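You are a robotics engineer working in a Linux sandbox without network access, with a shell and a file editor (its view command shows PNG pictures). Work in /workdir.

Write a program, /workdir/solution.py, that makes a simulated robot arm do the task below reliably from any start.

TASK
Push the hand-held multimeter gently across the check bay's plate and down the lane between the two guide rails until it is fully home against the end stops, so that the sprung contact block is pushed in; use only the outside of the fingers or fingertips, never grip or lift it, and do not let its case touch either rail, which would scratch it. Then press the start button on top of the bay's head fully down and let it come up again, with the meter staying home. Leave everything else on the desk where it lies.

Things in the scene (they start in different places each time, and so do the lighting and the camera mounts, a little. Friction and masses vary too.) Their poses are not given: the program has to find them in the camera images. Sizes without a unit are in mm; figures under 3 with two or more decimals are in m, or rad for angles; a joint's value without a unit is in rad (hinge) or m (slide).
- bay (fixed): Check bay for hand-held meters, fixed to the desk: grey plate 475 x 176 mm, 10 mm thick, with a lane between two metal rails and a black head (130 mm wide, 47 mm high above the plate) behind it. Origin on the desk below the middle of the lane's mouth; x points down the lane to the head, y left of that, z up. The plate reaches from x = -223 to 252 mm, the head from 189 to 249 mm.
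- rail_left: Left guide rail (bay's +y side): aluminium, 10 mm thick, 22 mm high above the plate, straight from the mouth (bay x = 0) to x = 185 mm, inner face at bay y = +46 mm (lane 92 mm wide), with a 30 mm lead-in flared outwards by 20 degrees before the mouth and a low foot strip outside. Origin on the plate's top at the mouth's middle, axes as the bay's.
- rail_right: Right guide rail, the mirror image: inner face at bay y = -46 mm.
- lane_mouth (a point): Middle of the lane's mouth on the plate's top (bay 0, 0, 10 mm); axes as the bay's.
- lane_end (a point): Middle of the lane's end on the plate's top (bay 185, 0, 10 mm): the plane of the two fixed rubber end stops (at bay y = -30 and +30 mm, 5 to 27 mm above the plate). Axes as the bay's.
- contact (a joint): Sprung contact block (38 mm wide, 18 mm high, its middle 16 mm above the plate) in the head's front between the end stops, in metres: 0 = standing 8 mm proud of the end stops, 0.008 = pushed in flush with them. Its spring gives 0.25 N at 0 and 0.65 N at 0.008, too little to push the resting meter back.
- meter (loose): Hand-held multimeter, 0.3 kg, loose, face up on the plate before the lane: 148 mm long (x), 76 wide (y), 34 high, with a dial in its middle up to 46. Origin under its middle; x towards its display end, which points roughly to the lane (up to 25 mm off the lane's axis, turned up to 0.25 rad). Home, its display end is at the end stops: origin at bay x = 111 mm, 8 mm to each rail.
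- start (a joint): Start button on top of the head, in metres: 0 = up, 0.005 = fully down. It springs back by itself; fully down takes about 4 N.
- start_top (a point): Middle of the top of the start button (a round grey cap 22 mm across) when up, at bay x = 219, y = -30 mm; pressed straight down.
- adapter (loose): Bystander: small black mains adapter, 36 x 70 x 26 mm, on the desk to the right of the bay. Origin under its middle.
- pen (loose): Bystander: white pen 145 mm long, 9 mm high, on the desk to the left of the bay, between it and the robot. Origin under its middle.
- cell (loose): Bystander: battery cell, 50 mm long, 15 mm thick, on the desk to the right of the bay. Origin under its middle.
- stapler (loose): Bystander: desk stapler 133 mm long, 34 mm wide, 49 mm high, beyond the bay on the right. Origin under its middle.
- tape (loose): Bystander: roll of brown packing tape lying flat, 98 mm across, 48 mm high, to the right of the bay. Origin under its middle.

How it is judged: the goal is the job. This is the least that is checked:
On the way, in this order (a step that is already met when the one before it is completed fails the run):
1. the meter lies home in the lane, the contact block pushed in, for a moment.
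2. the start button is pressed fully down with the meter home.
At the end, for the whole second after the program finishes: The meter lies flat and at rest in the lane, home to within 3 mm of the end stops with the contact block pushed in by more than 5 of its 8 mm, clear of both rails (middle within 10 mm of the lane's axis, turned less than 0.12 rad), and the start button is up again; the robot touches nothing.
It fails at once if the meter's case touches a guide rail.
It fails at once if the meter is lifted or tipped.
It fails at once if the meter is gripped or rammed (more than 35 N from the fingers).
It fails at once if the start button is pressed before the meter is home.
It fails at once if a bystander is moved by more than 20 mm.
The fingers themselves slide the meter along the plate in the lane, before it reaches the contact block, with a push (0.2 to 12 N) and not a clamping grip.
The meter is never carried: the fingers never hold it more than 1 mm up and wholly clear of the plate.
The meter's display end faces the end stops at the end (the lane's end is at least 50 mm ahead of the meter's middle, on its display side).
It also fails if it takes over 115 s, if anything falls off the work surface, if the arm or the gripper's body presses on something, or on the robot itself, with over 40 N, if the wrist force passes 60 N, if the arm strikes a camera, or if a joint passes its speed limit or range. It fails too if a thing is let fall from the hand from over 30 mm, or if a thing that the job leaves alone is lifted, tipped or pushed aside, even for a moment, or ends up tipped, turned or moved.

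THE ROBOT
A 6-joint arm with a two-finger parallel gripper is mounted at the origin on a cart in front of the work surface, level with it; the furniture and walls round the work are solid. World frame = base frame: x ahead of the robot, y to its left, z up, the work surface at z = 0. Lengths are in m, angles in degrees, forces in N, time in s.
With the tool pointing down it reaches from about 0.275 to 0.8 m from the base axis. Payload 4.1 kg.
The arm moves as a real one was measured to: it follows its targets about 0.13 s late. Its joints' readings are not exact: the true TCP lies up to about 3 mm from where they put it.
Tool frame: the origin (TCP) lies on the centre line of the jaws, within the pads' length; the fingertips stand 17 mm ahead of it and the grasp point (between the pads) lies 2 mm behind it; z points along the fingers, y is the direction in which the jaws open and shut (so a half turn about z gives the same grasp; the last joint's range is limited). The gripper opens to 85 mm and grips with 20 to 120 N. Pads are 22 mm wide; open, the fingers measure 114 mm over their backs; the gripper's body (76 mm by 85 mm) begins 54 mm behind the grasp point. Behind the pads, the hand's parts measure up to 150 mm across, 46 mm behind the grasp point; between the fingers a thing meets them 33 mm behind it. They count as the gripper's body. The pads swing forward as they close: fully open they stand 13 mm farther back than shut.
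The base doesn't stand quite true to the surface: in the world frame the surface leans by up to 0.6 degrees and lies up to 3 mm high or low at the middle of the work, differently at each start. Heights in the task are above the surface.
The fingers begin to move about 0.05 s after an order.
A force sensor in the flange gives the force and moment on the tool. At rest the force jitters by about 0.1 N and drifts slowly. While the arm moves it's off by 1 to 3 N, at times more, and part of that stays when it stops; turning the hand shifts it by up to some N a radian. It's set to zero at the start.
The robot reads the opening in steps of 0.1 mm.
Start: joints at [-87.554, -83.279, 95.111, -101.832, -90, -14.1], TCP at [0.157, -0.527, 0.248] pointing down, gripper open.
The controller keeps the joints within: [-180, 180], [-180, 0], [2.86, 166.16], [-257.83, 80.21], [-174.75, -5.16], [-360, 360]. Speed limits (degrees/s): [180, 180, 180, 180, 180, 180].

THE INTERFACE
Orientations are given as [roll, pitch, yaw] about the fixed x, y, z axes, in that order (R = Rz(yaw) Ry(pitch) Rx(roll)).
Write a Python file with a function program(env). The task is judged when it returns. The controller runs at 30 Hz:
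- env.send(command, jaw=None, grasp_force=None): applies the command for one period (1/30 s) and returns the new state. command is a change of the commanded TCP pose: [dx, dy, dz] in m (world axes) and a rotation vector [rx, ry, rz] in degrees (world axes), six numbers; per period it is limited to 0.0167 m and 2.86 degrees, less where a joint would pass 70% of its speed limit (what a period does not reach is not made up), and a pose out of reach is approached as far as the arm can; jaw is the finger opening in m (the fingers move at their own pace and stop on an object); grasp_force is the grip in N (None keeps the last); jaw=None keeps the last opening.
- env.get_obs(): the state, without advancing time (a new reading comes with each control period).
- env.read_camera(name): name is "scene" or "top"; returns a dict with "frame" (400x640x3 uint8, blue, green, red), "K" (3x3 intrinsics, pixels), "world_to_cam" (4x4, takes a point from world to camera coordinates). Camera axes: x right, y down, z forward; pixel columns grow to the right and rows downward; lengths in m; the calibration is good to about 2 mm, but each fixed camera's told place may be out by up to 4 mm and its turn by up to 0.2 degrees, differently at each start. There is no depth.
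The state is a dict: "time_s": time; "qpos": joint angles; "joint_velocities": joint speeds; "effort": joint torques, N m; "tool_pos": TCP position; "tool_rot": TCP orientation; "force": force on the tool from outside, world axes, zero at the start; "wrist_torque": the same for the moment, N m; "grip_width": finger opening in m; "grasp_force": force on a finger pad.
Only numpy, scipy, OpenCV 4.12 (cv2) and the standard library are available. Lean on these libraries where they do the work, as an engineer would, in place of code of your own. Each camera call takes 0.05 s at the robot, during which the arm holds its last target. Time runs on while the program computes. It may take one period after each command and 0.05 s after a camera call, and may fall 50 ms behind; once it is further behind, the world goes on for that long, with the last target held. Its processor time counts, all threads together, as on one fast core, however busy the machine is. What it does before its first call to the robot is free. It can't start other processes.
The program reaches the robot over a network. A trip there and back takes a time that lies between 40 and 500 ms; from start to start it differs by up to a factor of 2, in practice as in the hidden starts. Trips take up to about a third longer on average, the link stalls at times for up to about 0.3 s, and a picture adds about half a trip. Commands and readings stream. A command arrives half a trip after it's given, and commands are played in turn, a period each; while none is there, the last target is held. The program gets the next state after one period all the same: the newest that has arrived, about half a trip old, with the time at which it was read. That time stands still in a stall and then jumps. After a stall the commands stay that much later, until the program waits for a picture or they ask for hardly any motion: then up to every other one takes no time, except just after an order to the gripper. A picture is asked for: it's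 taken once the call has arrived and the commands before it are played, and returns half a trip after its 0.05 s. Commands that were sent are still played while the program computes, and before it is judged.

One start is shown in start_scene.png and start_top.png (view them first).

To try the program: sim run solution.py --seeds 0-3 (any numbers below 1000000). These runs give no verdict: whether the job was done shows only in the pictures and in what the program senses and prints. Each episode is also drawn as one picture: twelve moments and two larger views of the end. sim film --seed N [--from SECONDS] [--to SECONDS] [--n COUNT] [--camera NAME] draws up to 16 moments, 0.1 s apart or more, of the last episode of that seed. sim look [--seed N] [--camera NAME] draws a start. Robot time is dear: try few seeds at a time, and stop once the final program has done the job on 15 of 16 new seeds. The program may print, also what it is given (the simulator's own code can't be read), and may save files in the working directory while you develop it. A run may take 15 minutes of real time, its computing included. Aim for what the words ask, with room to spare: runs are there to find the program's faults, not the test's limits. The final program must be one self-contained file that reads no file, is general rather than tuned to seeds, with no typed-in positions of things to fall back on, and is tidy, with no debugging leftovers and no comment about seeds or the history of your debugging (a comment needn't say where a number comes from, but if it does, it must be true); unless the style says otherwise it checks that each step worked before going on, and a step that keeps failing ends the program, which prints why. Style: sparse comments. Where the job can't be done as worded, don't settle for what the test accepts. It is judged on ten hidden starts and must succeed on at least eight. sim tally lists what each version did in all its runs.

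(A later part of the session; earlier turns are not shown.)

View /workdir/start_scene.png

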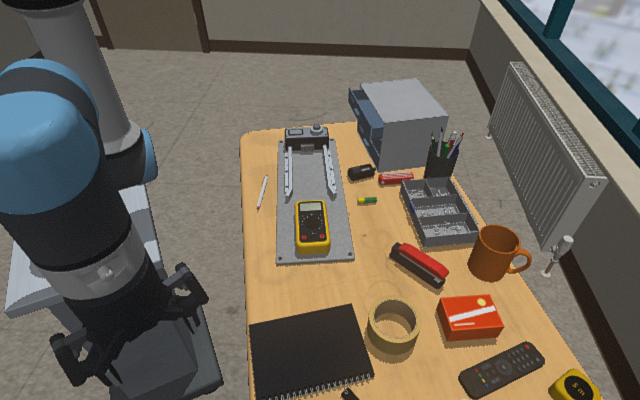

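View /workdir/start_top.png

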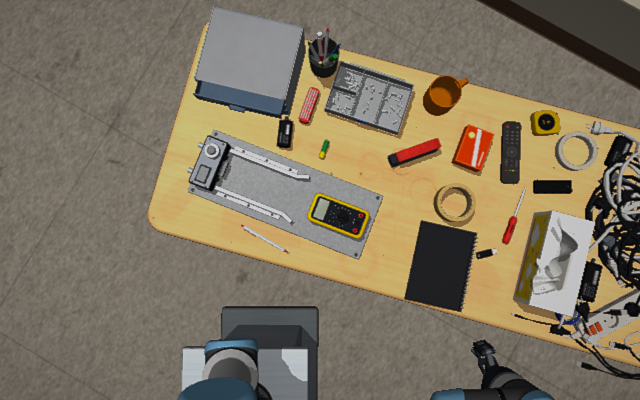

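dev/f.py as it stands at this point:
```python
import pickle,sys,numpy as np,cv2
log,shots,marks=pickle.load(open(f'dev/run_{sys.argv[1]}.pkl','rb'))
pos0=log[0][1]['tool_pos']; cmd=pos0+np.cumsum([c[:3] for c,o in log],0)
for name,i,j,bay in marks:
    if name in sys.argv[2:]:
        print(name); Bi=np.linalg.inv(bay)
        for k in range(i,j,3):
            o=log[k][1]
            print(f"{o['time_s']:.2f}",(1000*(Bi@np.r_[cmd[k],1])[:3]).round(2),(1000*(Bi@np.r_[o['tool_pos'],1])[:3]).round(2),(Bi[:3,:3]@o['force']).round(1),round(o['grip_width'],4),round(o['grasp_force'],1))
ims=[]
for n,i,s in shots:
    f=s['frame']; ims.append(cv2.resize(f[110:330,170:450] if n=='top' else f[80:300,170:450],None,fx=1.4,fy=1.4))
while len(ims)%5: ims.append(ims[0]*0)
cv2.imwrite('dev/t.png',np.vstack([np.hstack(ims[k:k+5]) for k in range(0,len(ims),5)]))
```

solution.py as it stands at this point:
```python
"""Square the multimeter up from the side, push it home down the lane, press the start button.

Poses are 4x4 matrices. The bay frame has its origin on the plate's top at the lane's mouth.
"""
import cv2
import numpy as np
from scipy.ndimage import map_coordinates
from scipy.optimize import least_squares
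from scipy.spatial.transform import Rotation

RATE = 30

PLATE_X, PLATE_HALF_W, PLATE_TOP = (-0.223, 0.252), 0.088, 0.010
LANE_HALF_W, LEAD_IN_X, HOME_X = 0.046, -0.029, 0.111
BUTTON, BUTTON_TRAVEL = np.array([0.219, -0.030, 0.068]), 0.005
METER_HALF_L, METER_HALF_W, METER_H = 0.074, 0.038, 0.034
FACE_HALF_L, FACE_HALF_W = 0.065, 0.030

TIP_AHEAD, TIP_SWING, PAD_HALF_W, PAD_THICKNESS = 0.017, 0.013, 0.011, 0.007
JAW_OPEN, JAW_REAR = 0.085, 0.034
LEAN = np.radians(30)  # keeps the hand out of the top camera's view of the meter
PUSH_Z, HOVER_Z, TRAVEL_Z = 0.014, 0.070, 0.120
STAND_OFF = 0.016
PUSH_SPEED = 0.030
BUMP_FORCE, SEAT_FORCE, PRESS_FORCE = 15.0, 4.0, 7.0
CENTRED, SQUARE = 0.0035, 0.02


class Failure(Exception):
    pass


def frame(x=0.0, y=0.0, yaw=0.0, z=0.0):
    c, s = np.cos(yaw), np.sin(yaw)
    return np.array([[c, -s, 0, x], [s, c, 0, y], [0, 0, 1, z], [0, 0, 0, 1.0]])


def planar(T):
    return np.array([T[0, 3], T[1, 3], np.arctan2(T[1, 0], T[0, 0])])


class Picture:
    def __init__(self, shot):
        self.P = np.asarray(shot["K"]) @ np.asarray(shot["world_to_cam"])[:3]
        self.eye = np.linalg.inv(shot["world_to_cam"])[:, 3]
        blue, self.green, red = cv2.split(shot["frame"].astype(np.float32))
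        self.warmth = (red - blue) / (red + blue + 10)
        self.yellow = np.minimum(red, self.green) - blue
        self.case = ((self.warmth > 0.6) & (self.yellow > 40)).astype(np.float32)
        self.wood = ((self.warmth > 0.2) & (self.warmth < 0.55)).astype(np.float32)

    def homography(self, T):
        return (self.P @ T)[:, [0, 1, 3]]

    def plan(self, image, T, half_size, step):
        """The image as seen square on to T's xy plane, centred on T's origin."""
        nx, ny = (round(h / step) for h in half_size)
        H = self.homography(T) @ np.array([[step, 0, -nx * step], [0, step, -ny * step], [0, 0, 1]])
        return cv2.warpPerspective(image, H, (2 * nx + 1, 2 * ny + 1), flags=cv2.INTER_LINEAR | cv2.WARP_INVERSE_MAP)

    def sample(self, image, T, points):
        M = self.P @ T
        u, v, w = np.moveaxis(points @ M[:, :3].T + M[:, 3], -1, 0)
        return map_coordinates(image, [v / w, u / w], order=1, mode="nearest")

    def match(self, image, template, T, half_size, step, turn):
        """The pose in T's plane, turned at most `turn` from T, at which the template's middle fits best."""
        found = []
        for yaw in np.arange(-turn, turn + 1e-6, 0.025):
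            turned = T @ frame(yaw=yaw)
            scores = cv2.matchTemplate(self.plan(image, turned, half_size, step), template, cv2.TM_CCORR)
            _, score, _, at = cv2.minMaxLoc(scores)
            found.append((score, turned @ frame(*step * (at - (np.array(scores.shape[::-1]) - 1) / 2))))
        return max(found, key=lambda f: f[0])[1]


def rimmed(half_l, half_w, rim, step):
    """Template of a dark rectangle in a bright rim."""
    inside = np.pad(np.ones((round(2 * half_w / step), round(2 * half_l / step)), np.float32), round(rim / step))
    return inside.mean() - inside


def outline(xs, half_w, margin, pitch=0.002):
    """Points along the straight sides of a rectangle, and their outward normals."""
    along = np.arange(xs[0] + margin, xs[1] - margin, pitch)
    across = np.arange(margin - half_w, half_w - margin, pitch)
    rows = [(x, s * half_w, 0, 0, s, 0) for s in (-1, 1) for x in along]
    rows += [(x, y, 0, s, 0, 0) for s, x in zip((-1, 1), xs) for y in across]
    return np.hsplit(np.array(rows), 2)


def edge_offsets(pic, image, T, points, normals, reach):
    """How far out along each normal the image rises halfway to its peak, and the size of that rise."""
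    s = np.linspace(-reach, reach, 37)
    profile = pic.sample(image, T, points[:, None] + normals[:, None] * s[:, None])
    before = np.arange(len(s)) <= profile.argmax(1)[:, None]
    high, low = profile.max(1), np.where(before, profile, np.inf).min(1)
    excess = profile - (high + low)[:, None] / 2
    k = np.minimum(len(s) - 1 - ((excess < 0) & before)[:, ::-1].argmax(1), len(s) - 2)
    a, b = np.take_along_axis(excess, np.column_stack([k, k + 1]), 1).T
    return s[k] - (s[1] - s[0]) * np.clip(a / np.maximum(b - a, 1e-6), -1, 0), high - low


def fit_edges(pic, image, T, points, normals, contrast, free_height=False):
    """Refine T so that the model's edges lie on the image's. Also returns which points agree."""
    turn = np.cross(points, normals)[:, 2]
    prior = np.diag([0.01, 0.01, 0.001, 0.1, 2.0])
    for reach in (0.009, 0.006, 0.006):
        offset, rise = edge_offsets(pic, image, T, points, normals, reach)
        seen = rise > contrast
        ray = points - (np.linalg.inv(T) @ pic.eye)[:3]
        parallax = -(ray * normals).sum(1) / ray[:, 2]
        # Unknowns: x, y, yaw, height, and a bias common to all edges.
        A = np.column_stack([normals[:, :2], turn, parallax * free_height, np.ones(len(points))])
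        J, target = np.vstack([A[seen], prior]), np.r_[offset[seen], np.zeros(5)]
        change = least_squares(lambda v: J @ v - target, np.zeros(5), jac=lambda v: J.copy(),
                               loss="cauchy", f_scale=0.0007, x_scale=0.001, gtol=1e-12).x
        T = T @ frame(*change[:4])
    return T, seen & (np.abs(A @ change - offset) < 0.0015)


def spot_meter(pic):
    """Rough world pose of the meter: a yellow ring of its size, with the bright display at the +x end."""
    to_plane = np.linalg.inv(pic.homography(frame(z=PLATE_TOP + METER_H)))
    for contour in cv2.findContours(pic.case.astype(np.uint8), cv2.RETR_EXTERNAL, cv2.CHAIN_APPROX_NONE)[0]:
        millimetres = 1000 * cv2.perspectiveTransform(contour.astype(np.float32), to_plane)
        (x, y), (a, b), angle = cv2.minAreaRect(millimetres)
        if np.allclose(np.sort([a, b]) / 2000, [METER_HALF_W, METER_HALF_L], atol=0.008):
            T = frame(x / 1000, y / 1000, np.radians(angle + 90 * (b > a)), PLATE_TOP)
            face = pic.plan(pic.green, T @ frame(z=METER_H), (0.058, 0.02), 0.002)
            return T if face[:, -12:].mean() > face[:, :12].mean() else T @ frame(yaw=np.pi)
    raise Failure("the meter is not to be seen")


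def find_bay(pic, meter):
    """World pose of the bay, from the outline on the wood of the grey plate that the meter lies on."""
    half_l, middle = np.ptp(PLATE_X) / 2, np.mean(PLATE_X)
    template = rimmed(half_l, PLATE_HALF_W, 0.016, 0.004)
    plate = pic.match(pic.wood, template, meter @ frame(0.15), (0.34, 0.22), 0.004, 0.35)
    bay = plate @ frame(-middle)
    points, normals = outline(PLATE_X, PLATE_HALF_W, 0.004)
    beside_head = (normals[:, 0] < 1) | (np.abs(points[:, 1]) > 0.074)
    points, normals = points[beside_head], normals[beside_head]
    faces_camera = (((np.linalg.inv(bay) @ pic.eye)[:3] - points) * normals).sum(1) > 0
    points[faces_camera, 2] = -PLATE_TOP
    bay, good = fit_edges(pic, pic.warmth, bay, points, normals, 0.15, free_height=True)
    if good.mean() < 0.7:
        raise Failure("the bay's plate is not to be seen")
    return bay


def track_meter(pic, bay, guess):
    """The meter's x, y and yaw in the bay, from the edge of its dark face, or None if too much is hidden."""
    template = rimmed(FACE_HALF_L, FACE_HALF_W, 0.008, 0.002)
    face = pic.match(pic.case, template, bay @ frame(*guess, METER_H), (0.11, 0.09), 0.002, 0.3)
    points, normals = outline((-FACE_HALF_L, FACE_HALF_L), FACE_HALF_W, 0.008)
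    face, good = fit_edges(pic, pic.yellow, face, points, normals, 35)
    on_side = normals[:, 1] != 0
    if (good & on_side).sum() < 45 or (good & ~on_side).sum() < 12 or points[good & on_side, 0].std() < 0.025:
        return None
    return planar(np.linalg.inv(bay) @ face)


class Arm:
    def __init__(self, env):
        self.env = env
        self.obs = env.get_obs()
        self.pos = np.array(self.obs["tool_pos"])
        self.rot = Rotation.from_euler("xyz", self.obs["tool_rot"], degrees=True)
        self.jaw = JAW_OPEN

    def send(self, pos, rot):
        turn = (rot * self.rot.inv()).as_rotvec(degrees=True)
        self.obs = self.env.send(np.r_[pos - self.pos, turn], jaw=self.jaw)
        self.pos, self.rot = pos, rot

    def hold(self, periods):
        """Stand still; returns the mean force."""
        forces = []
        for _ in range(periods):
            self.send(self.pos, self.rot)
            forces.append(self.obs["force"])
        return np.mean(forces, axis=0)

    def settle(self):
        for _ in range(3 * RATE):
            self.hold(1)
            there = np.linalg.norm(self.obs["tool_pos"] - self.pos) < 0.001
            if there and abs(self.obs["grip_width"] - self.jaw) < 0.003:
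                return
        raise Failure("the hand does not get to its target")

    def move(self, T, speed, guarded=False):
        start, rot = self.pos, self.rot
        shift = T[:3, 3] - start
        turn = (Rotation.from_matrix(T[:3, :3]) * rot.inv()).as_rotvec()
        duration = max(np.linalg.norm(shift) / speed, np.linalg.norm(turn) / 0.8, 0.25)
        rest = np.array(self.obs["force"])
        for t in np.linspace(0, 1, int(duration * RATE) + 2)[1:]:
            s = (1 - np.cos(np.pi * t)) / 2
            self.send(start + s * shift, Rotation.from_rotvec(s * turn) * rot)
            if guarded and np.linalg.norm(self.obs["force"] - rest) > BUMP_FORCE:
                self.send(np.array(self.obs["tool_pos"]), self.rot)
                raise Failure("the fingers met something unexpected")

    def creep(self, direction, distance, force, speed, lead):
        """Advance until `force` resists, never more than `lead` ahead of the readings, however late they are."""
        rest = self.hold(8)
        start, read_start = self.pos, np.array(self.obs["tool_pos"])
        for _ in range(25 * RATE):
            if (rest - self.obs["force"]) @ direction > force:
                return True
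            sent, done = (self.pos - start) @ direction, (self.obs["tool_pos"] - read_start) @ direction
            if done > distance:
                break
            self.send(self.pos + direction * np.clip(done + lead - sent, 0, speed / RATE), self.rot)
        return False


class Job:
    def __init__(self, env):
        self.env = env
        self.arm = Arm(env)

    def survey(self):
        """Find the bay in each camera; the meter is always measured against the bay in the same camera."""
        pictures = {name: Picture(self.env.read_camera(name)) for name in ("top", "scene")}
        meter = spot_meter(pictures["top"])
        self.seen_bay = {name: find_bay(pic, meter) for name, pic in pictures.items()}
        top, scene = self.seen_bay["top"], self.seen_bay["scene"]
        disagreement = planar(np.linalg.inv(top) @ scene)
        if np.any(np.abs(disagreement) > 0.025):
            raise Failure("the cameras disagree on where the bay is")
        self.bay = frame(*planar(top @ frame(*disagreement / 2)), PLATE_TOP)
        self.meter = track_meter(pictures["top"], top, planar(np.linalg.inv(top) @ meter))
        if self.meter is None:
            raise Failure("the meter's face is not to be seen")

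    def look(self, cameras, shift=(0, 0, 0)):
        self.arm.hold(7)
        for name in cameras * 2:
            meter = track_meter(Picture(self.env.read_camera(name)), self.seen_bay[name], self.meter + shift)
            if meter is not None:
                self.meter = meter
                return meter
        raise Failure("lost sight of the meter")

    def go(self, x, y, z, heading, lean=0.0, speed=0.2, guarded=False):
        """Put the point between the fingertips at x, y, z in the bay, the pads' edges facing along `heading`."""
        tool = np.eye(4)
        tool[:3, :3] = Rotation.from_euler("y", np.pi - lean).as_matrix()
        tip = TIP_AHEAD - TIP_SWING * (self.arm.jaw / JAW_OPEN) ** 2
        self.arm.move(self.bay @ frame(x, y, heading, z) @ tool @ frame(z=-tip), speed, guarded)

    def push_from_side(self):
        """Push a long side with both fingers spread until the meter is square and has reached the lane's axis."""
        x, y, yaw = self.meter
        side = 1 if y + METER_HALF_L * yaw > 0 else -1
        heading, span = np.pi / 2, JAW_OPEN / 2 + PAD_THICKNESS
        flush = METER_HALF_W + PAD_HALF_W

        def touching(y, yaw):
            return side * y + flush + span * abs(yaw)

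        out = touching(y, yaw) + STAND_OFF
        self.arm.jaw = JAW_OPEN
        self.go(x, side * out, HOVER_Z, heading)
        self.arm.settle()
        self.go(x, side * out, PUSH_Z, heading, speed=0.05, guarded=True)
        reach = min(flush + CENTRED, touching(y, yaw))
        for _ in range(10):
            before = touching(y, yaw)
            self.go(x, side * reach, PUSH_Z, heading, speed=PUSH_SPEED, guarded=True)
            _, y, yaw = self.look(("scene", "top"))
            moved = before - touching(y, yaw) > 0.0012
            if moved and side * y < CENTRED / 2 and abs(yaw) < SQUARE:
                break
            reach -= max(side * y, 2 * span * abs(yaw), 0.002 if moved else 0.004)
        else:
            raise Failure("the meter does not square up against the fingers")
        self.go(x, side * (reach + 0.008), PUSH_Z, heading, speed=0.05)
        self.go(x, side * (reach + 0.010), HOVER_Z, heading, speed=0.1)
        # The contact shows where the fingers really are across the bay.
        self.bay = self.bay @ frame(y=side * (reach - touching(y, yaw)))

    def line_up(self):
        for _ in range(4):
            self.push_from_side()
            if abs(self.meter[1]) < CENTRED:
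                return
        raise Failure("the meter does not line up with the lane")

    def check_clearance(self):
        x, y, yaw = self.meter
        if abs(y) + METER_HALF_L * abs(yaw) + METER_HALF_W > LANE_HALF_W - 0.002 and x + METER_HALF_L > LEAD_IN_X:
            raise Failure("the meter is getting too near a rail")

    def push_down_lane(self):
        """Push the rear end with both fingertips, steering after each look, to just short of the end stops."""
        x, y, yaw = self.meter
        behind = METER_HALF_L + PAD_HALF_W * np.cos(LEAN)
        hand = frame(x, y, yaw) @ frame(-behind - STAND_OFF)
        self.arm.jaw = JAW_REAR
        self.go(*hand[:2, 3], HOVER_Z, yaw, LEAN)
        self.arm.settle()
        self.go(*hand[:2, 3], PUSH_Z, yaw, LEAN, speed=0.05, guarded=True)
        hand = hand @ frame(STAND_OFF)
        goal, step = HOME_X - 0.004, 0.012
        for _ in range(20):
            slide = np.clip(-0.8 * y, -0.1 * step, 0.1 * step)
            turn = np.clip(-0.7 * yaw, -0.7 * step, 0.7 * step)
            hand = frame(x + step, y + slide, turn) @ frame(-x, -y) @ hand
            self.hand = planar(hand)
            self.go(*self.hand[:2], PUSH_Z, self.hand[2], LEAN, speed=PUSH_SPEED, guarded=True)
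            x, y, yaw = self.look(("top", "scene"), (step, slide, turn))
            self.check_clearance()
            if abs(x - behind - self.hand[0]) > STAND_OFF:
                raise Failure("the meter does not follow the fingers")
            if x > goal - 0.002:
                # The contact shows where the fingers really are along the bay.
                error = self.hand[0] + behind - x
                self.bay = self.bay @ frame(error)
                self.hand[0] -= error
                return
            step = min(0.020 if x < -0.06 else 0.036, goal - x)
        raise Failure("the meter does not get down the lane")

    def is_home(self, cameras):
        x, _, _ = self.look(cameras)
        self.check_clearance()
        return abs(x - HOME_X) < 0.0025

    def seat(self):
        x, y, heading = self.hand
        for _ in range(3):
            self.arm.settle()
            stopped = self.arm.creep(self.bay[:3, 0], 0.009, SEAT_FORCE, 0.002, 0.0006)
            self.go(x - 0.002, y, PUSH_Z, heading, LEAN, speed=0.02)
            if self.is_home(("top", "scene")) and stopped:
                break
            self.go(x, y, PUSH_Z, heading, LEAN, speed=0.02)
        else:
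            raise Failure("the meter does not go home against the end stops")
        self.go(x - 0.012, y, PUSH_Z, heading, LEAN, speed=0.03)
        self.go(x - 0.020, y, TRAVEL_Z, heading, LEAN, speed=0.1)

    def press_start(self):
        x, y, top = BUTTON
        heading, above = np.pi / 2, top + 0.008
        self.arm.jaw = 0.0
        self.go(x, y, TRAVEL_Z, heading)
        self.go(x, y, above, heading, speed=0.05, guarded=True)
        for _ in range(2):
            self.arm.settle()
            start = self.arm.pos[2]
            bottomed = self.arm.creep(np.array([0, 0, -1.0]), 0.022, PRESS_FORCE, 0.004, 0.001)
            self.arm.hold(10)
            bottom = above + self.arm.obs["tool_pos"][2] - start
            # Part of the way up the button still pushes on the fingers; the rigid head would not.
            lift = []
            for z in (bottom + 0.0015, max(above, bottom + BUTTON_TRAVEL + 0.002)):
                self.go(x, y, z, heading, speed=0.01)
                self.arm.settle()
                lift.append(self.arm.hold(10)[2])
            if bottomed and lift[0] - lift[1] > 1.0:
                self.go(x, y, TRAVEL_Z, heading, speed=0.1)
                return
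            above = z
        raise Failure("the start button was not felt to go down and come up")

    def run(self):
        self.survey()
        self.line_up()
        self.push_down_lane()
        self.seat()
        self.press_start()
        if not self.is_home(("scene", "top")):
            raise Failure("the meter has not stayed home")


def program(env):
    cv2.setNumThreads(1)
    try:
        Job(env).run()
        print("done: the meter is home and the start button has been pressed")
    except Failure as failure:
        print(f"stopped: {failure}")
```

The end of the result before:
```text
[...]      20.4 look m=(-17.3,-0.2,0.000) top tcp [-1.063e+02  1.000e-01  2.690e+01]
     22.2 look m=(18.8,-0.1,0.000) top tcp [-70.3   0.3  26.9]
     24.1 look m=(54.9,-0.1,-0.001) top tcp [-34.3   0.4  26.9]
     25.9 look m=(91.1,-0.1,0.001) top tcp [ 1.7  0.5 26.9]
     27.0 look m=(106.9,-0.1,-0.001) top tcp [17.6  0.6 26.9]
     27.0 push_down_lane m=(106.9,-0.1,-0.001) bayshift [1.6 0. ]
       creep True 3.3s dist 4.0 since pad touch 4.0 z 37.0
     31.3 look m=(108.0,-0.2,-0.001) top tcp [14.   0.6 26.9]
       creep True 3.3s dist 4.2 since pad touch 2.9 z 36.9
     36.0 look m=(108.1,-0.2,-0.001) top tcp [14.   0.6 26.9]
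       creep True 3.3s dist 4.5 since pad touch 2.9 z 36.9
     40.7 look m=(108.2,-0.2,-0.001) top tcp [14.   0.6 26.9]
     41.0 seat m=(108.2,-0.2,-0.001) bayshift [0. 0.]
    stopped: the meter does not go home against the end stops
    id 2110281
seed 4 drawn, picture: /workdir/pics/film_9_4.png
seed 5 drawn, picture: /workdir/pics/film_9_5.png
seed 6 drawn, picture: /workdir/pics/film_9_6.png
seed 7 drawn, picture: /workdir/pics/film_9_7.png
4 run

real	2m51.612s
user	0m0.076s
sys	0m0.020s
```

```bash
cd /workdir; python3 dev/f.py 2110281 seat | head -100; echo; python3 dev/f.py 2170698 seat | head -50; sim film --seed 7 --from 29.5 --to 31.5 --n 8 --camera top
```

```text
seat
27.00 [15.96  0.64 26.91] [15.87  0.54 26.98] [-3.6 -1.2  0.8] 0.034 0.6
27.12 [15.96  0.64 26.91] [15.87  0.55 26.98] [-3.7 -1.3  1.1] 0.034 0.6
27.23 [15.96  0.64 26.91] [15.87  0.54 26.99] [-3.6 -1.3  0.7] 0.034 0.6
27.32 [16.03  0.64 26.91] [15.87  0.54 26.98] [-3.4 -1.3  0.8] 0.034 0.6
27.43 [16.23  0.64 26.91] [15.87  0.54 26.99] [-3.7 -1.2  0.7] 0.034 0.6
27.51 [16.43  0.64 26.91] [15.87  0.54 26.98] [-3.4 -1.3  1. ] 0.034 0.6
27.62 [16.58  0.64 26.91] [15.92  0.54 26.99] [-3.9 -1.4  1. ] 0.034 0.6
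27.73 [16.71  0.64 26.91] [16.08  0.54 26.98] [-3.9 -1.1  0.5] 0.034 0.6
27.81 [16.87  0.64 26.91] [16.24  0.54 26.98] [-3.6 -1.4  1. ] 0.034 0.6
27.86 [17.03  0.64 26.91] [16.34  0.54 26.98] [-3.9 -1.6  1.3] 0.034 0.6
28.00 [17.16  0.64 26.91] [16.53  0.53 26.99] [-3.9 -1.3  1.3] 0.034 0.7
28.10 [17.34  0.64 26.91] [16.68  0.54 26.99] [-4.3 -1.3  1.7] 0.034 0.7
28.23 [17.49  0.64 26.91] [16.87  0.53 26.99] [-4.  -0.9  1.2] 0.034 0.7
28.32 [17.66  0.64 26.91] [17.02  0.53 26.99] [-4.2 -1.3  1.2] 0.034 0.7
28.43 [17.84  0.64 26.91] [17.21  0.54 26.99] [-3.6 -1.   1.3] 0.034 0.7
28.52 [18.    0.64 26.91] [17.35  0.54 26.99] [-4.  -1.   1.7] 0.034 0.7
28.62 [18.13  0.64 26.91] [17.49  0.54 26.99] [-3.3 -1.   1.6] 0.034 0.7
28.72 [18.32  0.64 26.91] [17.69  0.53 27.  ] [-3.9 -0.8  1.4] 0.034 0.7
28.80 [18.47  0.64 26.91] [17.82  0.53 26.99] [-3.6 -1.1  1.3] 0.034 0.7
28.91 [18.62  0.64 26.91] [17.97  0.53 27.  ] [-3.5 -0.4  1.1] 0.034 0.7
29.02 [18.78  0.64 26.91] [18.16  0.53 27.  ] [-3.6 -0.9  0.9] 0.034 0.7
29.12 [18.97  0.64 26.91] [18.33  0.52 27.  ] [-3.1 -1.   1. ] 0.034 0.7
29.23 [19.14  0.64 26.91] [18.5   0.53 27.  ] [-3.5 -0.6  1.3] 0.034 0.7
29.30 [19.26  0.64 26.91] [18.6   0.53 27.  ] [-3.3 -0.7  1.2] 0.034 0.7
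29.40 [19.41  0.64 26.91] [18.75  0.53 26.99] [-3.6 -1.1  1.2] 0.034 0.7
29.52 [19.53  0.64 26.91] [18.95  0.52 27.01] [-3.2 -1.   1.2] 0.034 0.7
29.62 [19.73  0.64 26.91] [19.11  0.53 26.99] [-3.3 -0.8  1.2] 0.034 0.7
29.72 [19.9   0.64 26.91] [19.26  0.52 27.  ] [-3.6 -0.1  1.4] 0.034 0.7
29.82 [20.03  0.64 26.91] [19.39  0.52 27.  ] [-3.7 -0.4  1.3] 0.034 0.8
29.91 [20.15  0.64 26.91] [19.53  0.51 27.02] [-4.3 -0.6  0.9] 0.034 0.8
30.02 [20.35  0.64 26.91] [19.7   0.51 27.  ] [-5.2 -0.5  1.8] 0.034 1.4
30.12 [20.43  0.64 26.91] [19.76  0.5  27.  ] [-5.9  0.   2.5] 0.034 1.8
30.20 [20.48  0.64 26.91] [19.8   0.48 27.  ] [-6.9  1.   2.9] 0.034 2.3
30.29 [20.54  0.64 26.91] [19.88  0.46 27.  ] [-8.7  1.   3.6] 0.034 2.9
30.43 [19.18  0.64 26.91] [19.93  0.44 27.  ] [-9.4  1.3  3.8] 0.034 3.4
30.51 [16.23  0.64 26.91] [19.94  0.43 27.  ] [-9.6  1.4  4.2] 0.034 3.6
30.62 [14.12  0.64 26.91] [19.8   0.42 27.01] [-7.6  1.4  3.3] 0.034 2.9
30.71 [13.96  0.64 26.91] [19.22  0.54 27.  ] [-1.6 -0.2 -0.1] 0.034 0.0
30.82 [13.96  0.64 26.91] [16.85  0.64 26.92] [-3.1 -0.9  0.4] 0.034 0.0
31.30 [14.04  0.64 26.91] [13.96  0.63 26.91] [-1.9 -1.3 -0.2] 0.034 0.0
31.38 [14.96  0.64 26.91] [13.96  0.63 26.92] [-1.6 -0.8 -0.1] 0.034 0.0
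31.47 [15.89  0.64 26.91] [13.96  0.63 26.91] [-1.7 -1.3 -0.1] 0.034 0.0
31.59 [15.96  0.64 26.91] [14.14  0.64 26.92] [-1.8 -1.3 -0.4] 0.034 0.0
31.68 [15.96  0.64 26.91] [14.59  0.63 26.92] [-2.4 -0.9 -0.4] 0.034 0.0
31.79 [15.96  0.64 26.91] [15.55  0.64 26.92] [-1.9 -1.   0.1] 0.034 0.0
31.89 [15.96  0.64 26.91] [15.88  0.64 26.91] [-2.1 -0.4 -0.3] 0.034 0.0
32.00 [15.96  0.64 26.91] [15.95  0.64 26.92] [-1.8 -0.4  0.3] 0.034 0.0
32.09 [16.09  0.64 26.91] [15.96  0.64 26.91] [-2.  -0.5  0.3] 0.034 0.0
32.20 [16.29  0.64 26.91] [15.96  0.63 26.92] [-2.4 -1.1  0.4] 0.034 0.0
32.29 [16.49  0.64 26.91] [15.96  0.64 26.91] [-2.2 -0.3  0.5] 0.034 0.0
32.38 [16.6   0.64 26.91] [16.03  0.63 26.92] [-2.3 -0.4  0.3] 0.034 0.0
32.50 [16.77  0.64 26.91] [16.25  0.64 26.92] [-1.4  0.   0.2] 0.034 0.0
32.57 [16.92  0.64 26.91] [16.38  0.63 26.92] [-2.2  0.   0.2] 0.034 0.0
32.68 [17.12  0.64 26.91] [16.55  0.64 26.92] [-2.1 -0.5  0.5] 0.034 0.0
32.79 [17.29  0.64 26.91] [16.72  0.63 26.92] [-2.5 -1.  -0.3] 0.034 0.0
32.90 [17.44  0.64 26.91] [16.87  0.64 26.91] [-2.8 -0.3  0.2] 0.034 0.4
32.95 [17.49  0.64 26.91] [16.91  0.62 26.91] [-3.3 -0.6  0.2] 0.034 0.6
33.08 [17.66  0.64 26.91] [17.11  0.61 26.91] [-3.3 -0.6  0.2] 0.034 0.6
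33.20 [17.85  0.64 26.91] [17.3   0.61 26.92] [-3.4 -0.8  0. ] 0.034 0.6
33.29 [17.96  0.64 26.91] [17.38  0.6  26.91] [-3.1 -0.8  0.6] 0.034 0.6
33.39 [18.08  0.64 26.91] [17.51  0.61 26.91] [-3.2 -1.4  0.5] 0.034 0.6
33.49 [18.24  0.64 26.91] [17.69  0.6  26.92] [-3.4 -0.6  0.6] 0.034 0.6
33.59 [18.41  0.64 26.91] [17.82  0.6  26.91] [-3.5 -1.2  0.3] 0.034 0.6
33.70 [18.5   0.64 26.91] [17.94  0.6  26.92] [-3.7 -0.9  0.8] 0.034 0.6
33.78 [18.64  0.64 26.91] [18.08  0.6  26.92] [-3.8 -0.9  0.4] 0.034 0.6
33.90 [18.81  0.64 26.91] [18.26  0.61 26.92] [-4.  -0.5  0.1] 0.034 0.6
34.00 [18.95  0.64 26.91] [18.37  0.6  26.92] [-3.9 -0.9  0.6] 0.034 0.6
34.08 [19.07  0.64 26.91] [18.49  0.6  26.92] [-3.7 -1.3  0.8] 0.034 0.6
34.17 [19.18  0.64 26.91] [18.61  0.6  26.91] [-3.8 -1.2  0.8] 0.034 0.6
34.30 [19.34  0.64 26.91] [18.81  0.59 26.92] [-3.7 -0.6  0.1] 0.034 0.6
34.37 [19.49  0.64 26.91] [18.9   0.6  26.92] [-4.1 -0.7  0.2] 0.034 0.6
34.49 [19.59  0.64 26.91] [19.04  0.6  26.92] [-3.7 -0.3  0.4] 0.034 0.6
34.59 [19.74  0.64 26.91] [19.19  0.6  26.92] [-3.9 -0.6  0.6] 0.034 0.6
34.70 [19.92  0.64 26.91] [19.34  0.6  26.93] [-3.8 -0.9  0.7] 0.034 0.6
34.79 [20.02  0.64 26.91] [19.45  0.6  26.92] [-3.9 -0.6  0.7] 0.034 0.6
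34.90 [20.16  0.64 26.91] [19.59  0.6  26.92] [-4.  -0.5 -0.1] 0.034 0.6
34.99 [20.27  0.64 26.91] [19.69  0.58 26.92] [-5.6 -0.2  0.6] 0.034 1.2
35.09 [20.17  0.64 26.91] [19.75  0.57 26.91] [-6.6  0.1  0.8] 0.034 1.8
35.18 [18.12  0.64 26.91] [19.8   0.56 26.91] [-7.6  0.2  1.7] 0.034 2.2
35.30 [15.27  0.64 26.91] [19.85  0.55 26.9 ] [-8.4  0.5  1.5] 0.034 2.6
35.39 [13.96  0.64 26.91] [19.6   0.57 26.92] [-5.2 -0.6  0.6] 0.034 1.1
35.50 [13.96  0.64 26.91] [17.99  0.64 26.92] [-2.6 -0.6 -0.1] 0.034 0.0
35.59 [13.96  0.64 26.91] [15.81  0.63 26.92] [-2.1 -1.1 -0.3] 0.034 0.0
36.03 [14.25  0.64 26.91] [13.96  0.64 26.92] [-2.  -0.4 -0. ] 0.034 0.0
36.15 [15.34  0.64 26.91] [13.96  0.63 26.92] [-2.1 -0.4 -0.2] 0.034 0.0
36.26 [15.96  0.64 26.91] [13.99  0.64 26.92] [-2.2 -0.4  0.2] 0.034 0.0
36.34 [15.96  0.64 26.91] [14.2   0.64 26.92] [-1.9 -0.5 -0. ] 0.034 0.0
36.45 [15.96  0.64 26.91] [15.03  0.63 26.92] [-2.4 -0.5  0.5] 0.034 0.0
36.56 [15.96  0.64 26.91] [15.74  0.65 26.91] [-2.2 -0.4 -0.2] 0.034 0.0
36.64 [15.96  0.64 26.91] [15.9   0.64 26.91] [-2.5 -0.6 -0. ] 0.034 0.0
36.76 [16.03  0.64 26.91] [15.95  0.64 26.91] [-2.6 -0.8  0.2] 0.034 0.0
36.86 [16.23  0.64 26.91] [15.96  0.63 26.92] [-2.1 -0.8  0.4] 0.034 0.0
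36.92 [16.43  0.64 26.91] [15.97  0.64 26.92] [-2.2 -0.7 -0. ] 0.034 0.0
37.03 [16.61  0.64 26.91] [16.01  0.63 26.92] [-2.4 -0.9  0.5] 0.034 0.0
37.14 [16.74  0.64 26.91] [16.18  0.64 26.92] [-2.2 -1.   0.1] 0.034 0.0
37.26 [16.93  0.64 26.91] [16.4   0.64 26.92] [-2.2 -1.3 -0.1] 0.034 0.0
37.35 [17.13  0.64 26.91] [16.55  0.64 26.92] [-2.2 -1.   0.2] 0.034 0.0
37.46 [17.27  0.64 26.91] [16.72  0.64 26.91] [-2.4 -0.8  0.2] 0.034 0.0
37.56 [17.4   0.64 26.91] [16.89  0.63 26.92] [-2.5 -0.7  0. ] 0.034 0.1

seat
30.15 [15.91  0.31 26.92] [15.81  0.33 26.87] [-1.6 -0.8  1.4] 0.034 0.5
30.26 [15.91  0.31 26.92] [15.82  0.33 26.87] [-1.7 -0.7  2.1] 0.034 0.5
30.36 [15.91  0.31 26.92] [15.82  0.33 26.87] [-1.8 -0.7  2.1] 0.034 0.5
30.47 [15.98  0.31 26.92] [15.82  0.33 26.87] [-1.9 -0.8  2. ] 0.034 0.5
30.57 [16.18  0.31 26.92] [15.82  0.34 26.86] [-1.7 -0.9  1.7] 0.034 0.5
30.66 [16.38  0.31 26.92] [15.82  0.33 26.87] [-1.9 -1.1  1.4] 0.034 0.5
30.76 [16.57  0.31 26.92] [15.94  0.32 26.87] [-2.1 -1.1  1.9] 0.034 0.5
30.84 [16.74  0.31 26.92] [16.09  0.33 26.87] [-1.4 -1.5  1.3] 0.034 0.5
30.97 [16.78  0.31 26.92] [16.31  0.32 26.87] [-2.  -1.   1.7] 0.034 0.5
31.06 [16.98  0.31 26.92] [16.47  0.33 26.87] [-1.9 -0.9  2.1] 0.034 0.5
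31.14 [17.18  0.31 26.92] [16.58  0.33 26.87] [-1.9 -0.7  1.3] 0.034 0.5
31.26 [17.38  0.31 26.92] [16.73  0.33 26.87] [-2.  -0.9  1.4] 0.034 0.5
31.37 [17.53  0.31 26.92] [16.92  0.32 26.87] [-1.9 -0.6  1.5] 0.034 0.5
31.46 [17.73  0.31 26.92] [17.1   0.33 26.87] [-1.8 -0.6  1.4] 0.034 0.5
31.57 [17.9   0.31 26.92] [17.29  0.33 26.87] [-2.2 -0.4  1.6] 0.034 0.5
31.65 [18.07  0.31 26.92] [17.43  0.32 26.87] [-2.3 -1.   1.2] 0.034 0.5
31.76 [18.26  0.31 26.92] [17.64  0.33 26.87] [-2.5 -0.5  0.8] 0.034 0.5
31.86 [18.44  0.31 26.92] [17.82  0.33 26.86] [-2.2 -0.8  1. ] 0.034 0.5
31.97 [18.62  0.31 26.92] [18.    0.33 26.87] [-2.3 -0.5  0.7] 0.034 0.5
32.02 [18.75  0.31 26.92] [18.11  0.33 26.87] [-2.5 -0.8  0.7] 0.034 0.5
32.17 [18.93  0.31 26.92] [18.36  0.32 26.87] [-2.6 -0.7  1.3] 0.034 0.6
32.24 [19.13  0.31 26.92] [18.5   0.33 26.87] [-2.6 -0.9  1.3] 0.034 0.6
32.36 [19.31  0.31 26.92] [18.67  0.33 26.87] [-2.5 -0.9  1.4] 0.034 0.6
32.46 [19.48  0.31 26.92] [18.85  0.33 26.87] [-1.7 -0.6  1.7] 0.034 0.6
32.53 [19.61  0.31 26.92] [18.99  0.33 26.87] [-2.4 -0.7  1.5] 0.034 0.6
32.67 [19.81  0.31 26.92] [19.25  0.32 26.87] [-2.3 -1.   1.2] 0.034 0.6
32.77 [20.01  0.31 26.92] [19.42  0.32 26.87] [-2.1 -1.1  1.2] 0.034 0.6
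32.85 [20.19  0.31 26.92] [19.55  0.32 26.87] [-1.6 -0.9  1.5] 0.034 0.6
32.95 [20.36  0.31 26.92] [19.74  0.33 26.86] [-1.5 -1.   1.4] 0.034 0.6
33.07 [20.56  0.31 26.92] [19.96  0.33 26.86] [-2.4 -1.4  1. ] 0.034 0.6
33.12 [20.71  0.31 26.92] [20.06  0.33 26.87] [-2.2 -1.5  0.8] 0.034 0.6
33.25 [20.88  0.31 26.92] [20.27  0.33 26.86] [-2.1 -0.6  0.9] 0.034 0.6
33.36 [21.08  0.31 26.92] [20.47  0.33 26.86] [-2.4 -1.6  1.1] 0.034 0.6
33.46 [21.26  0.31 26.92] [20.61  0.32 26.87] [-3.  -1.4  1.6] 0.034 0.8
33.56 [21.35  0.31 26.92] [20.7   0.32 26.85] [-4.2 -1.5  1.8] 0.034 1.4
33.66 [21.45  0.31 26.92] [20.79  0.31 26.84] [-5.7 -0.5  2.4] 0.034 2.2
33.74 [20.35  0.31 26.92] [20.83  0.29 26.84] [-6.4 -0.2  2.6] 0.034 2.6
33.84 [17.68  0.31 26.92] [20.86  0.28 26.84] [-7.  -0.6  3. ] 0.034 2.9
33.96 [15.01  0.31 26.92] [20.71  0.27 26.85] [-5.6 -0.9  2.9] 0.034 2.3
34.06 [13.91  0.31 26.92] [19.87  0.33 26.9 ] [-0.5 -1.6  2.3] 0.034 0.0
34.12 [13.91  0.31 26.92] [18.42  0.32 26.92] [-0.1 -2.2  1.5] 0.034 0.0
34.27 [13.91  0.31 26.92] [15.12  0.3  26.92] [-0.4 -2.6  1.1] 0.034 0.0
34.62 [12.95  0.31 26.92] [13.91  0.32 26.91] [ 0.3 -2.1  1.9] 0.034 0.0
34.75 [ 8.91  0.31 26.92] [13.91  0.31 26.92] [ 0.5 -2.1  1.5] 0.034 0.0
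34.85 [ 4.86  0.31 26.92] [13.74  0.33 26.92] [ 0.4 -1.7  1.8] 0.034 0.0
34.92 [ 3.89  0.31 27.18] [12.72  0.35 26.91] [ 0.5 -1.8  0.9] 0.034 0.0
35.06 [ 3.6   0.31 30.96] [ 7.74  0.32 26.91] [-0.1 -1.3  2.5] 0.034 0.0
35.15 [ 3.    0.31 38.95] [ 5.07  0.29 26.96] [ 0.3 -1.6  1.4] 0.034 0.0
35.25 [ 2.13  0.31 50.48] [ 4.05  0.38 28.21] [ 0.1 -2.   0.8] 0.034 0.0
picture: /workdir/pics/part_0_7.png
Exception ignored on flushing sys.stdout:
BrokenPipeError: [Errno 32] Broken pipe
```

View /workdir/pics/part_0_7.png

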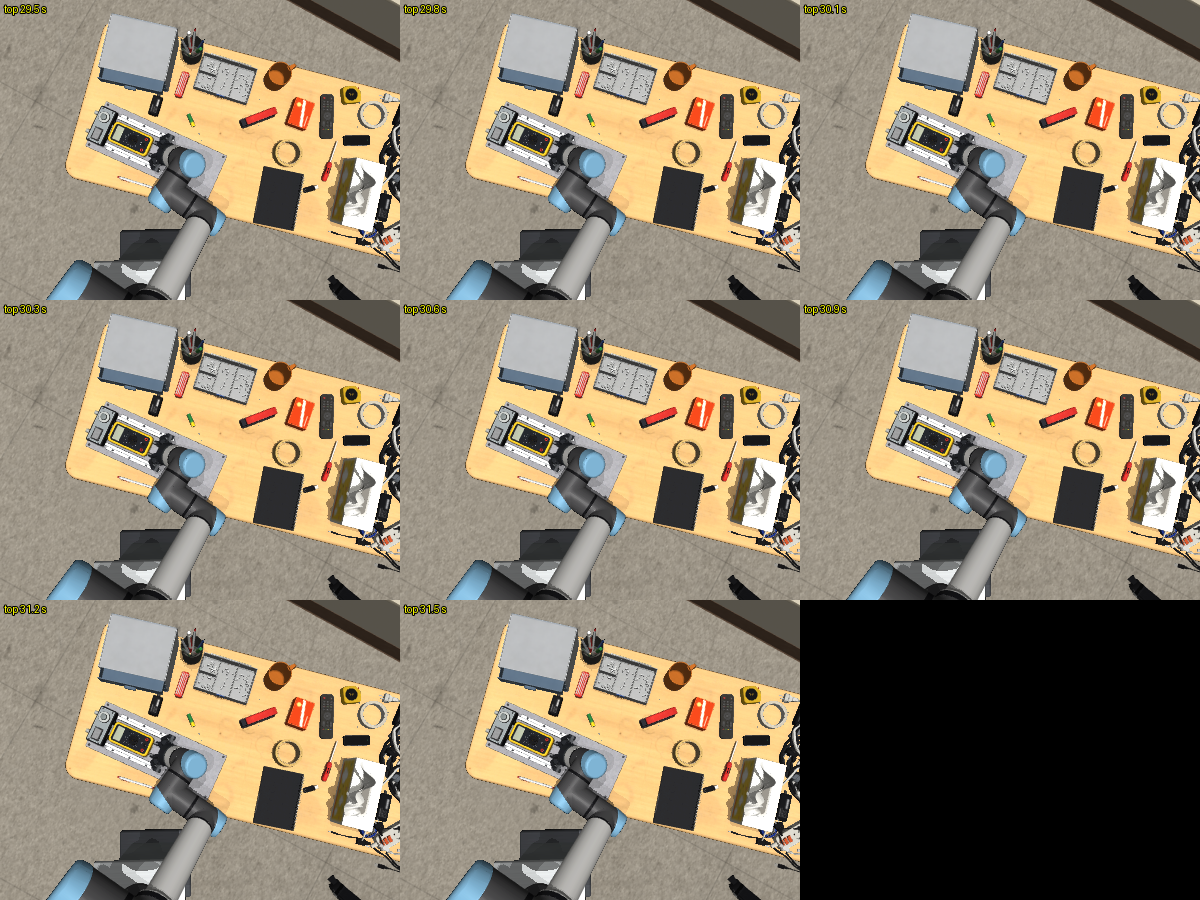

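```bash
cd /workdir; cat > dev/g.py <<'E'
import pickle,sys,numpy as np,glob
for k in sys.argv[1:]:
    log,shots,marks=pickle.load(open(f'dev/run_{k}.pkl','rb'))
    print(k)
    for name,i,j,bay in marks:
        Bi=np.linalg.inv(bay)
        if name in('push_down_lane','push_from_side'):
            X=np.array([[*(1000*(Bi@np.r_[o['tool_pos'],1])[:3]),*(Bi[:3,:3]@o['force']),o['grasp_force']] for c,o in log[i:j]])
            if name=='push_from_side': print(' side pad',np.median(X[X[:,6]>0.05,6]).round(2),X[:,6].max().round(2)); continue
            for a in range(-200,20,20):
                m=(X[:,0]>a)&(X[:,0]<a+20)&(X[:,2]<27.5)
                if m.any(): print('  ',a,np.median(X[m,3:],0).round(2),X[m,6].min().round(2),X[m,6].max().round(2))
        if name=='seat':
            g=np.array([o['grasp_force'] for c,o in log[i:j]]); p=np.argmax(g>1.5)+i
            for c,o in log[p+6:p+26]: print(f"    {o['time_s']:.3f} {1000*(Bi@np.r_[o['tool_pos'],1])[0]:.2f} {o['grasp_force']:.2f}")
E
python3 dev/g.py 2110281 2170698 1884139
```

```text
2110281
 side pad 0.31 0.37
   -200 [-3.19 -0.53  0.82  0.36] 0.32 0.41
   -180 [-3.48 -0.78  0.49  0.36] 0.31 0.39
   -160 [-3.54 -0.8   0.82  0.36] 0.33 0.38
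   -140 [-3.31 -0.64  0.42  0.36] 0.35 0.37
   -120 [-3.   -0.94  0.83  0.36] 0.33 0.38
   -100 [-3.14 -0.64  0.57  0.36] 0.34 0.37
   -80 [-3.17 -1.15  0.53  0.36] 0.31 0.38
   -60 [-3.11 -0.41  0.49  0.35] 0.34 0.37
   -40 [-3.44 -0.97  0.54  0.36] 0.34 0.4
   -20 [-3.44 -0.79  1.29  0.35] 0.33 0.36
   0 [-3.48 -0.6   0.79  0.38] 0.34 0.56
    30.258 19.85 2.65
    30.292 19.88 2.89
    30.333 19.89 3.13
    30.367 19.90 3.26
    30.425 19.93 3.45
    30.442 19.93 3.49
    30.475 19.94 3.57
    30.508 19.94 3.63
    30.550 19.94 3.71
    30.592 19.90 3.54
    30.625 19.80 2.87
    30.642 19.73 2.24
    30.675 19.54 0.76
    30.708 19.22 0.00
    30.742 18.64 0.00
    30.783 17.69 0.00
    30.817 16.85 0.00
    30.842 16.25 0.00
    30.875 15.51 0.00
    31.300 13.96 0.00
2170698
 side pad 0.27 0.3
 side pad 0.41 0.44
   -200 [-1.89 -1.56  1.94  0.35] 0.29 0.38
   -180 [-1.72 -1.67  1.64  0.33] 0.26 0.37
   -160 [-1.76 -1.66  1.21  0.31] 0.26 0.34
   -140 [-1.36 -1.23  1.06  0.3 ] 0.28 0.31
   -120 [-1.75 -1.77  0.97  0.28] 0.27 0.31
   -100 [-1.84 -1.93  1.    0.29] 0.28 0.31
   -80 [-1.31 -1.86  0.92  0.29] 0.26 0.32
   -60 [-1.55 -1.54  1.13  0.29] 0.28 0.3
   -40 [-1.74 -1.86  1.39  0.29] 0.27 0.31
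   -20 [-1.54 -1.77  1.04  0.28] 0.27 0.29
   0 [-1.85 -1.68  0.8   0.29] 0.27 0.42
    33.775 20.85 2.72
    33.833 20.86 2.90
    33.842 20.86 2.92
    33.875 20.87 3.02
    33.925 20.82 2.83
    33.958 20.71 2.27
    33.992 20.57 1.11
    34.033 20.23 0.00
    34.058 19.87 0.00
    34.092 19.21 0.00
    34.092 19.21 0.00
    34.125 18.42 0.00
    34.183 16.92 0.00
    34.225 15.92 0.00
    34.267 15.12 0.00
    34.292 14.75 0.00
    34.592 13.92 0.00
    34.617 13.91 0.00
    34.683 13.91 0.00
    34.717 13.92 0.00
1884139
 side pad 0.29 0.37
 side pad 0.43 0.49
   -200 [-3.52 -2.6   1.91  0.45] 0.41 0.49
   -180 [-3.59 -1.94  1.79  0.45] 0.42 0.49
   -160 [-3.99 -1.84  1.31  0.46] 0.42 0.52
   -140 [-3.69 -2.14  1.01  0.45] 0.4 0.48
   -120 [-3.67 -1.81  1.47  0.46] 0.43 0.48
   -100 [-3.2  -1.8   1.27  0.44] 0.43 0.46
   -80 [-3.63 -2.18  1.41  0.46] 0.43 0.5
   -60 [-3.62 -1.75  1.49  0.45] 0.42 0.48
   -40 [-3.94 -1.5   1.49  0.47] 0.42 0.48
   -20 [-3.04 -1.97  1.66  0.45] 0.43 0.52
   0 [-3.76 -2.08  1.21  0.47] 0.43 0.67
    35.192 20.30 2.96
    35.225 20.32 3.15
    35.258 20.34 3.33
    35.292 20.35 3.49
    35.317 20.37 3.59
    35.358 20.38 3.71
    35.392 20.38 3.80
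    35.425 20.38 3.80
    35.458 20.30 3.44
    35.483 20.22 2.84
    35.517 20.07 1.41
    35.550 19.79 0.02
    35.592 19.14 0.00
    35.625 18.41 0.00
    35.658 17.59 0.00
    35.692 16.75 0.00
    35.717 16.16 0.00
    35.750 15.46 0.00
    35.792 14.83 0.00
    35.817 14.58 0.00
```

```bash
cd /workdir; python3 - <<'E'
s=open('solution.py').read()
a=s.index("    def is_home(self"); b=s.index("    def press_start")
s=s[:a]+'''    def is_home(self):
        """Only the top camera measures well along the far end of the lane, so the hand must be behind the meter."""
        x, _, _ = self.look(("top",))
        self.check_clearance()
        return abs(x - HOME_X) < 0.002

    def seat(self):
        _, y, heading = self.hand
        along = self.bay[:3, 0]
        for _ in range(3):
            self.arm.settle()
            stopped = self.arm.creep(along, 0.009, SEAT_FORCE, 0.002, 0.0006)
            # Friction barely holds the meter against the contact spring: a quick release would set it sliding.
            self.arm.ease(-0.004 * along, 0.001)
            if self.is_home() and stopped:
                break
        else:
            raise Failure("the meter does not stay home against the end stops")
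        self.arm.ease(-0.010 * along, 0.03)
        self.withdraw()

    def withdraw(self):
        x, y, heading = self.hand
        self.go(x - 0.020, y, TRAVEL_Z, heading, LEAN, speed=0.15)

'''+s[b:]
s=s.replace('''        if not self.is_home(("scene", "top")):''','''        self.withdraw()
        if not self.is_home():''')
s=s.replace('''        _, y, heading = self.hand
        along''','''        along''')
s=s.replace('''    def creep(self''','''    def ease(self, shift, speed):
        T = frame()
        T[:3, :3], T[:3, 3] = self.rot.as_matrix(), self.pos + shift
        self.move(T, speed)

    def creep(self''')
open('solution.py','w').write(s)
E
cat solution.py dev/wrap.py > dev/run.py; time sim run dev/run.py --seeds 7-10 | grep -v "top tcp \[-"
```

```text
seed 7: ran (58.33 s, 0.27 s of it while the program computed)
  peaks (forces smoothed over 0.04 s; joint_speed as a share of its limit): {'wrist_N': 12.42, 'joint_speed': 0.26}
  printed:
      0.8 survey m=(-134.5,18.7,0.160) 
      6.7 look m=(-143.3,2.9,-0.004) scene tcp [-134.5   52.5   18. ]
      7.5 look m=(-143.4,-0.0,-0.007) scene tcp [-134.5   49.6   18. ]
      8.3 push_from_side m=(-143.4,-0.0,-0.007) bayshift [0.  0.2]
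     25.9 look m=(91.1,-0.1,0.001) top tcp [ 1.7  0.5 26.9]
     27.0 look m=(106.9,-0.1,-0.001) top tcp [17.6  0.6 26.9]
     27.0 push_down_lane m=(106.9,-0.1,-0.001) bayshift [1.6 0. ]
       creep True 3.3s dist 4.0 since pad touch 4.0 z 37.0
     35.0 look m=(108.9,-0.2,-0.001) top tcp [16.5  0.6 26.9]
       creep True 2.9s dist 3.2 since pad touch 2.1 z 36.9
     42.5 look m=(109.0,-0.2,-0.001) top tcp [16.4  0.6 26.9]
     43.6 seat m=(109.0,-0.2,-0.001) bayshift [0. 0.]
       creep True 4.2s dist 9.0 since pad touch 5.2 z 94.5
     54.2 press_start m=(109.0,-0.2,-0.001) bayshift [0. 0.]
     56.8 look m=(109.0,-0.2,-0.001) top tcp [ -5.1   0.6 134.7]
    done: the meter is home and the start button has been pressed
    id 2110281
seed 8: ran (53.53 s, 0.18 s of it while the program computed)
  peaks (forces smoothed over 0.04 s; joint_speed as a share of its limit): {'wrist_N': 15.39, 'joint_speed': 0.26}
  printed:
      0.9 survey m=(-122.4,-5.9,-0.065) 
      6.6 look m=(-124.3,-4.6,-0.043) scene tcp [-122.4  -52.5   18. ]
      7.5 look m=(-125.6,-1.8,-0.009) scene tcp [-122.4  -47.9   18. ]
      8.4 look m=(-125.8,0.1,-0.009) scene tcp [-122.4  -45.9   18. ]
      9.2 push_from_side m=(-125.8,0.1,-0.009) bayshift [0.  3.5]
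     26.8 look m=(106.7,-0.1,-0.002) top tcp [10.3  0.3 26.9]
     26.8 push_down_lane m=(106.7,-0.1,-0.002) bayshift [-5.5  0. ]
       creep True 4.0s dist 4.9 since pad touch 4.9 z 36.8
     35.4 look m=(111.7,-0.1,-0.001) top tcp [17.2  0.3 26.9]
     36.5 seat m=(111.7,-0.1,-0.001) bayshift [-0.  0.]
       creep True 6.3s dist 14.3 since pad touch 5.1 z 89.3
     49.5 press_start m=(111.7,-0.1,-0.001) bayshift [-0.  0.]
     52.1 look m=(111.7,-0.1,-0.001) top tcp [ -5.3   0.3 134.7]
    done: the meter is home and the start button has been pressed
    id 1900143
seed 9: ran (54.45 s, 0.17 s of it while the program computed)
  peaks (forces smoothed over 0.04 s; joint_speed as a share of its limit): {'wrist_N': 14.67, 'joint_speed': 0.28}
  printed:
      0.9 survey m=(-125.4,20.3,0.207) 
      6.7 look m=(-136.3,0.8,-0.008) scene tcp [-125.4   52.5   18. ]
      7.5 push_from_side m=(-136.3,0.8,-0.008) bayshift [0.  2.3]
     25.7 look m=(106.9,-0.1,-0.001) top tcp [10.2  0.1 26.9]
     25.7 push_down_lane m=(106.9,-0.1,-0.001) bayshift [-5.7  0. ]
       creep True 4.6s dist 5.2 since pad touch 5.2 z 36.8
     35.0 look m=(111.9,-0.2,-0.001) top tcp [17.7  0.1 26.9]
     36.1 seat m=(111.9,-0.2,-0.001) bayshift [-0.  0.]
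       creep True 7.2s dist 15.8 since pad touch 5.1 z 87.8
     50.3 press_start m=(111.9,-0.2,-0.001) bayshift [-0.  0.]
    done: the meter is home and the start button has been pressed
    id 1857654
seed 10: ran (49.48 s, 0.23 s of it while the program computed)
  peaks (forces smoothed over 0.04 s; joint_speed as a share of its limit): {'wrist_N': 14.22, 'joint_speed': 0.26}
  printed:
      0.7 survey m=(-134.3,4.8,0.088) 
      6.0 look m=(-138.2,0.7,0.040) scene tcp [-134.3   52.5   18. ]
      6.8 look m=(-139.6,-1.8,0.009) scene tcp [-134.3   48.6   18. ]
      7.6 push_from_side m=(-139.6,-1.8,0.009) bayshift [0. 1.]
     24.6 look m=(101.2,-0.2,0.000) top tcp [ 5.4  1.7 26.9]
     25.4 look m=(106.9,-0.2,-0.001) top tcp [11.2  1.9 26.9]
     25.4 push_down_lane m=(106.9,-0.2,-0.001) bayshift [-4.7  0. ]
       creep True 3.6s dist 4.6 since pad touch 4.6 z 37.0
     33.6 look m=(110.2,-0.2,0.001) top tcp [17.1  1.9 26.9]
     34.7 seat m=(110.2,-0.2,0.001) bayshift [0. 0.]
       creep True 4.5s dist 11.2 since pad touch 5.1 z 92.2
     45.4 press_start m=(110.2,-0.2,0.001) bayshift [0. 0.]
     48.0 look m=(110.2,-0.2,0.001) top tcp [ -5.1   1.9 134.7]
    done: the meter is home and the start button has been pressed
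    id 2017456
seed 7 drawn, picture: /workdir/pics/film_13_7.png
seed 8 drawn, picture: /workdir/pics/film_13_8.png
seed 9 drawn, picture: /workdir/pics/film_13_9.png
seed 10 drawn, picture: /workdir/pics/film_13_10.png
4 run

real	2m21.527s
user	0m0.069s
sys	0m0.010s
```

```bash
cd /workdir; cat > dev/h.py <<'E'
import pickle,sys,numpy as np,glob
for k in sys.argv[1:]:
    log,shots,marks=pickle.load(open(f'dev/run_{k}.pkl','rb'))
    print(k)
    for name,i,j,bay in marks:
        Bi=np.linalg.inv(bay)
        if name=='seat':
            g=np.array([o['grasp_force'] for c,o in log[i:j]]); p=np.argmax(g>1.5)+i
            print(' | '.join(f"{o['time_s']:.1f} {1000*(Bi@np.r_[o['tool_pos'],1])[0]:.2f} {o['grasp_force']:.3f}" for c,o in log[p-20:p+135:4]))
E
python3 dev/h.py 2110281 2017456 1900143
```

```text
2110281
29.4 18.75 0.732 | 29.5 18.99 0.742 | 29.7 19.20 0.746 | 29.8 19.39 0.754 | 30.0 19.63 0.838 | 30.1 19.73 1.660 | 30.2 19.80 2.266 | 30.3 19.89 3.130 | 30.5 19.94 3.566 | 30.6 19.96 3.852 | 30.7 19.96 3.856 | 30.9 19.93 3.786 | 31.0 19.88 3.727 | 31.2 19.85 3.504 | 31.3 19.81 3.031 | 31.4 19.78 2.653 | 31.6 19.71 2.077 | 31.7 19.65 1.590 | 31.8 19.58 0.976 | 32.0 19.49 0.401 | 32.1 19.39 0.036 | 32.2 19.20 0.029 | 32.3 19.04 0.029 | 32.5 18.81 0.025 | 32.6 18.60 0.020 | 32.8 18.39 0.016 | 32.9 18.18 0.012 | 33.0 18.06 0.010 | 33.2 17.79 0.004 | 33.3 17.61 0.000 | 33.4 17.44 0.000 | 33.6 17.26 0.000 | 33.7 17.12 0.000 | 33.8 16.99 0.000 | 34.0 16.85 0.000 | 34.1 16.75 0.000 | 34.2 16.69 0.000 | 34.4 16.61 0.000 | 34.5 16.57 0.000
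2017456
28.3 19.43 0.699 | 28.4 19.55 0.703 | 28.5 19.76 0.711 | 28.7 20.02 0.715 | 28.8 20.20 0.805 | 28.9 20.32 1.611 | 29.1 20.43 2.589 | 29.1 20.47 3.023 | 29.3 20.54 3.689 | 29.4 20.54 3.762 | 29.6 20.51 3.680 | 29.7 20.48 3.628 | 29.9 20.44 3.418 | 30.0 20.40 3.043 | 30.1 20.36 2.629 | 30.3 20.31 2.065 | 30.4 20.25 1.528 | 30.5 20.18 1.005 | 30.7 20.08 0.443 | 30.8 19.99 0.051 | 30.9 19.83 0.018 | 31.1 19.62 0.014 | 31.2 19.42 0.009 | 31.3 19.21 0.005 | 31.5 18.99 0.000 | 31.6 18.81 0.000 | 31.7 18.60 0.000 | 31.9 18.39 0.000 | 32.0 18.19 0.000 | 32.1 18.05 0.000 | 32.3 17.84 0.000 | 32.4 17.73 0.000 | 32.5 17.56 0.000 | 32.7 17.45 0.000 | 32.8 17.35 0.000 | 32.9 17.27 0.000 | 33.1 17.19 0.000 | 33.2 17.14 0.000 | 33.3 17.13 0.000
1900143
30.0 19.56 0.630 | 30.1 19.74 0.641 | 30.2 20.02 0.639 | 30.4 20.19 0.645 | 30.5 20.38 0.854 | 30.6 20.48 1.577 | 30.8 20.57 2.325 | 30.9 20.62 2.706 | 31.0 20.66 3.141 | 31.2 20.67 3.217 | 31.3 20.65 3.158 | 31.4 20.61 3.102 | 31.6 20.57 2.967 | 31.7 20.54 2.643 | 31.8 20.50 2.300 | 32.0 20.45 1.839 | 32.1 20.40 1.520 | 32.2 20.33 0.912 | 32.4 20.23 0.370 | 32.5 20.18 0.144 | 32.6 20.00 0.000 | 32.7 19.85 0.000 | 32.9 19.61 0.000 | 33.0 19.38 0.000 | 33.1 19.21 0.000 | 33.3 18.95 0.000 | 33.4 18.77 0.000 | 33.6 18.55 0.000 | 33.7 18.38 0.000 | 33.8 18.19 0.000 | 34.0 18.00 0.000 | 34.1 17.84 0.000 | 34.2 17.75 0.000 | 34.4 17.60 0.000 | 34.5 17.49 0.000 | 34.6 17.40 0.000 | 34.8 17.33 0.000 | 34.9 17.28 0.000 | 35.0 17.25 0.000
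```

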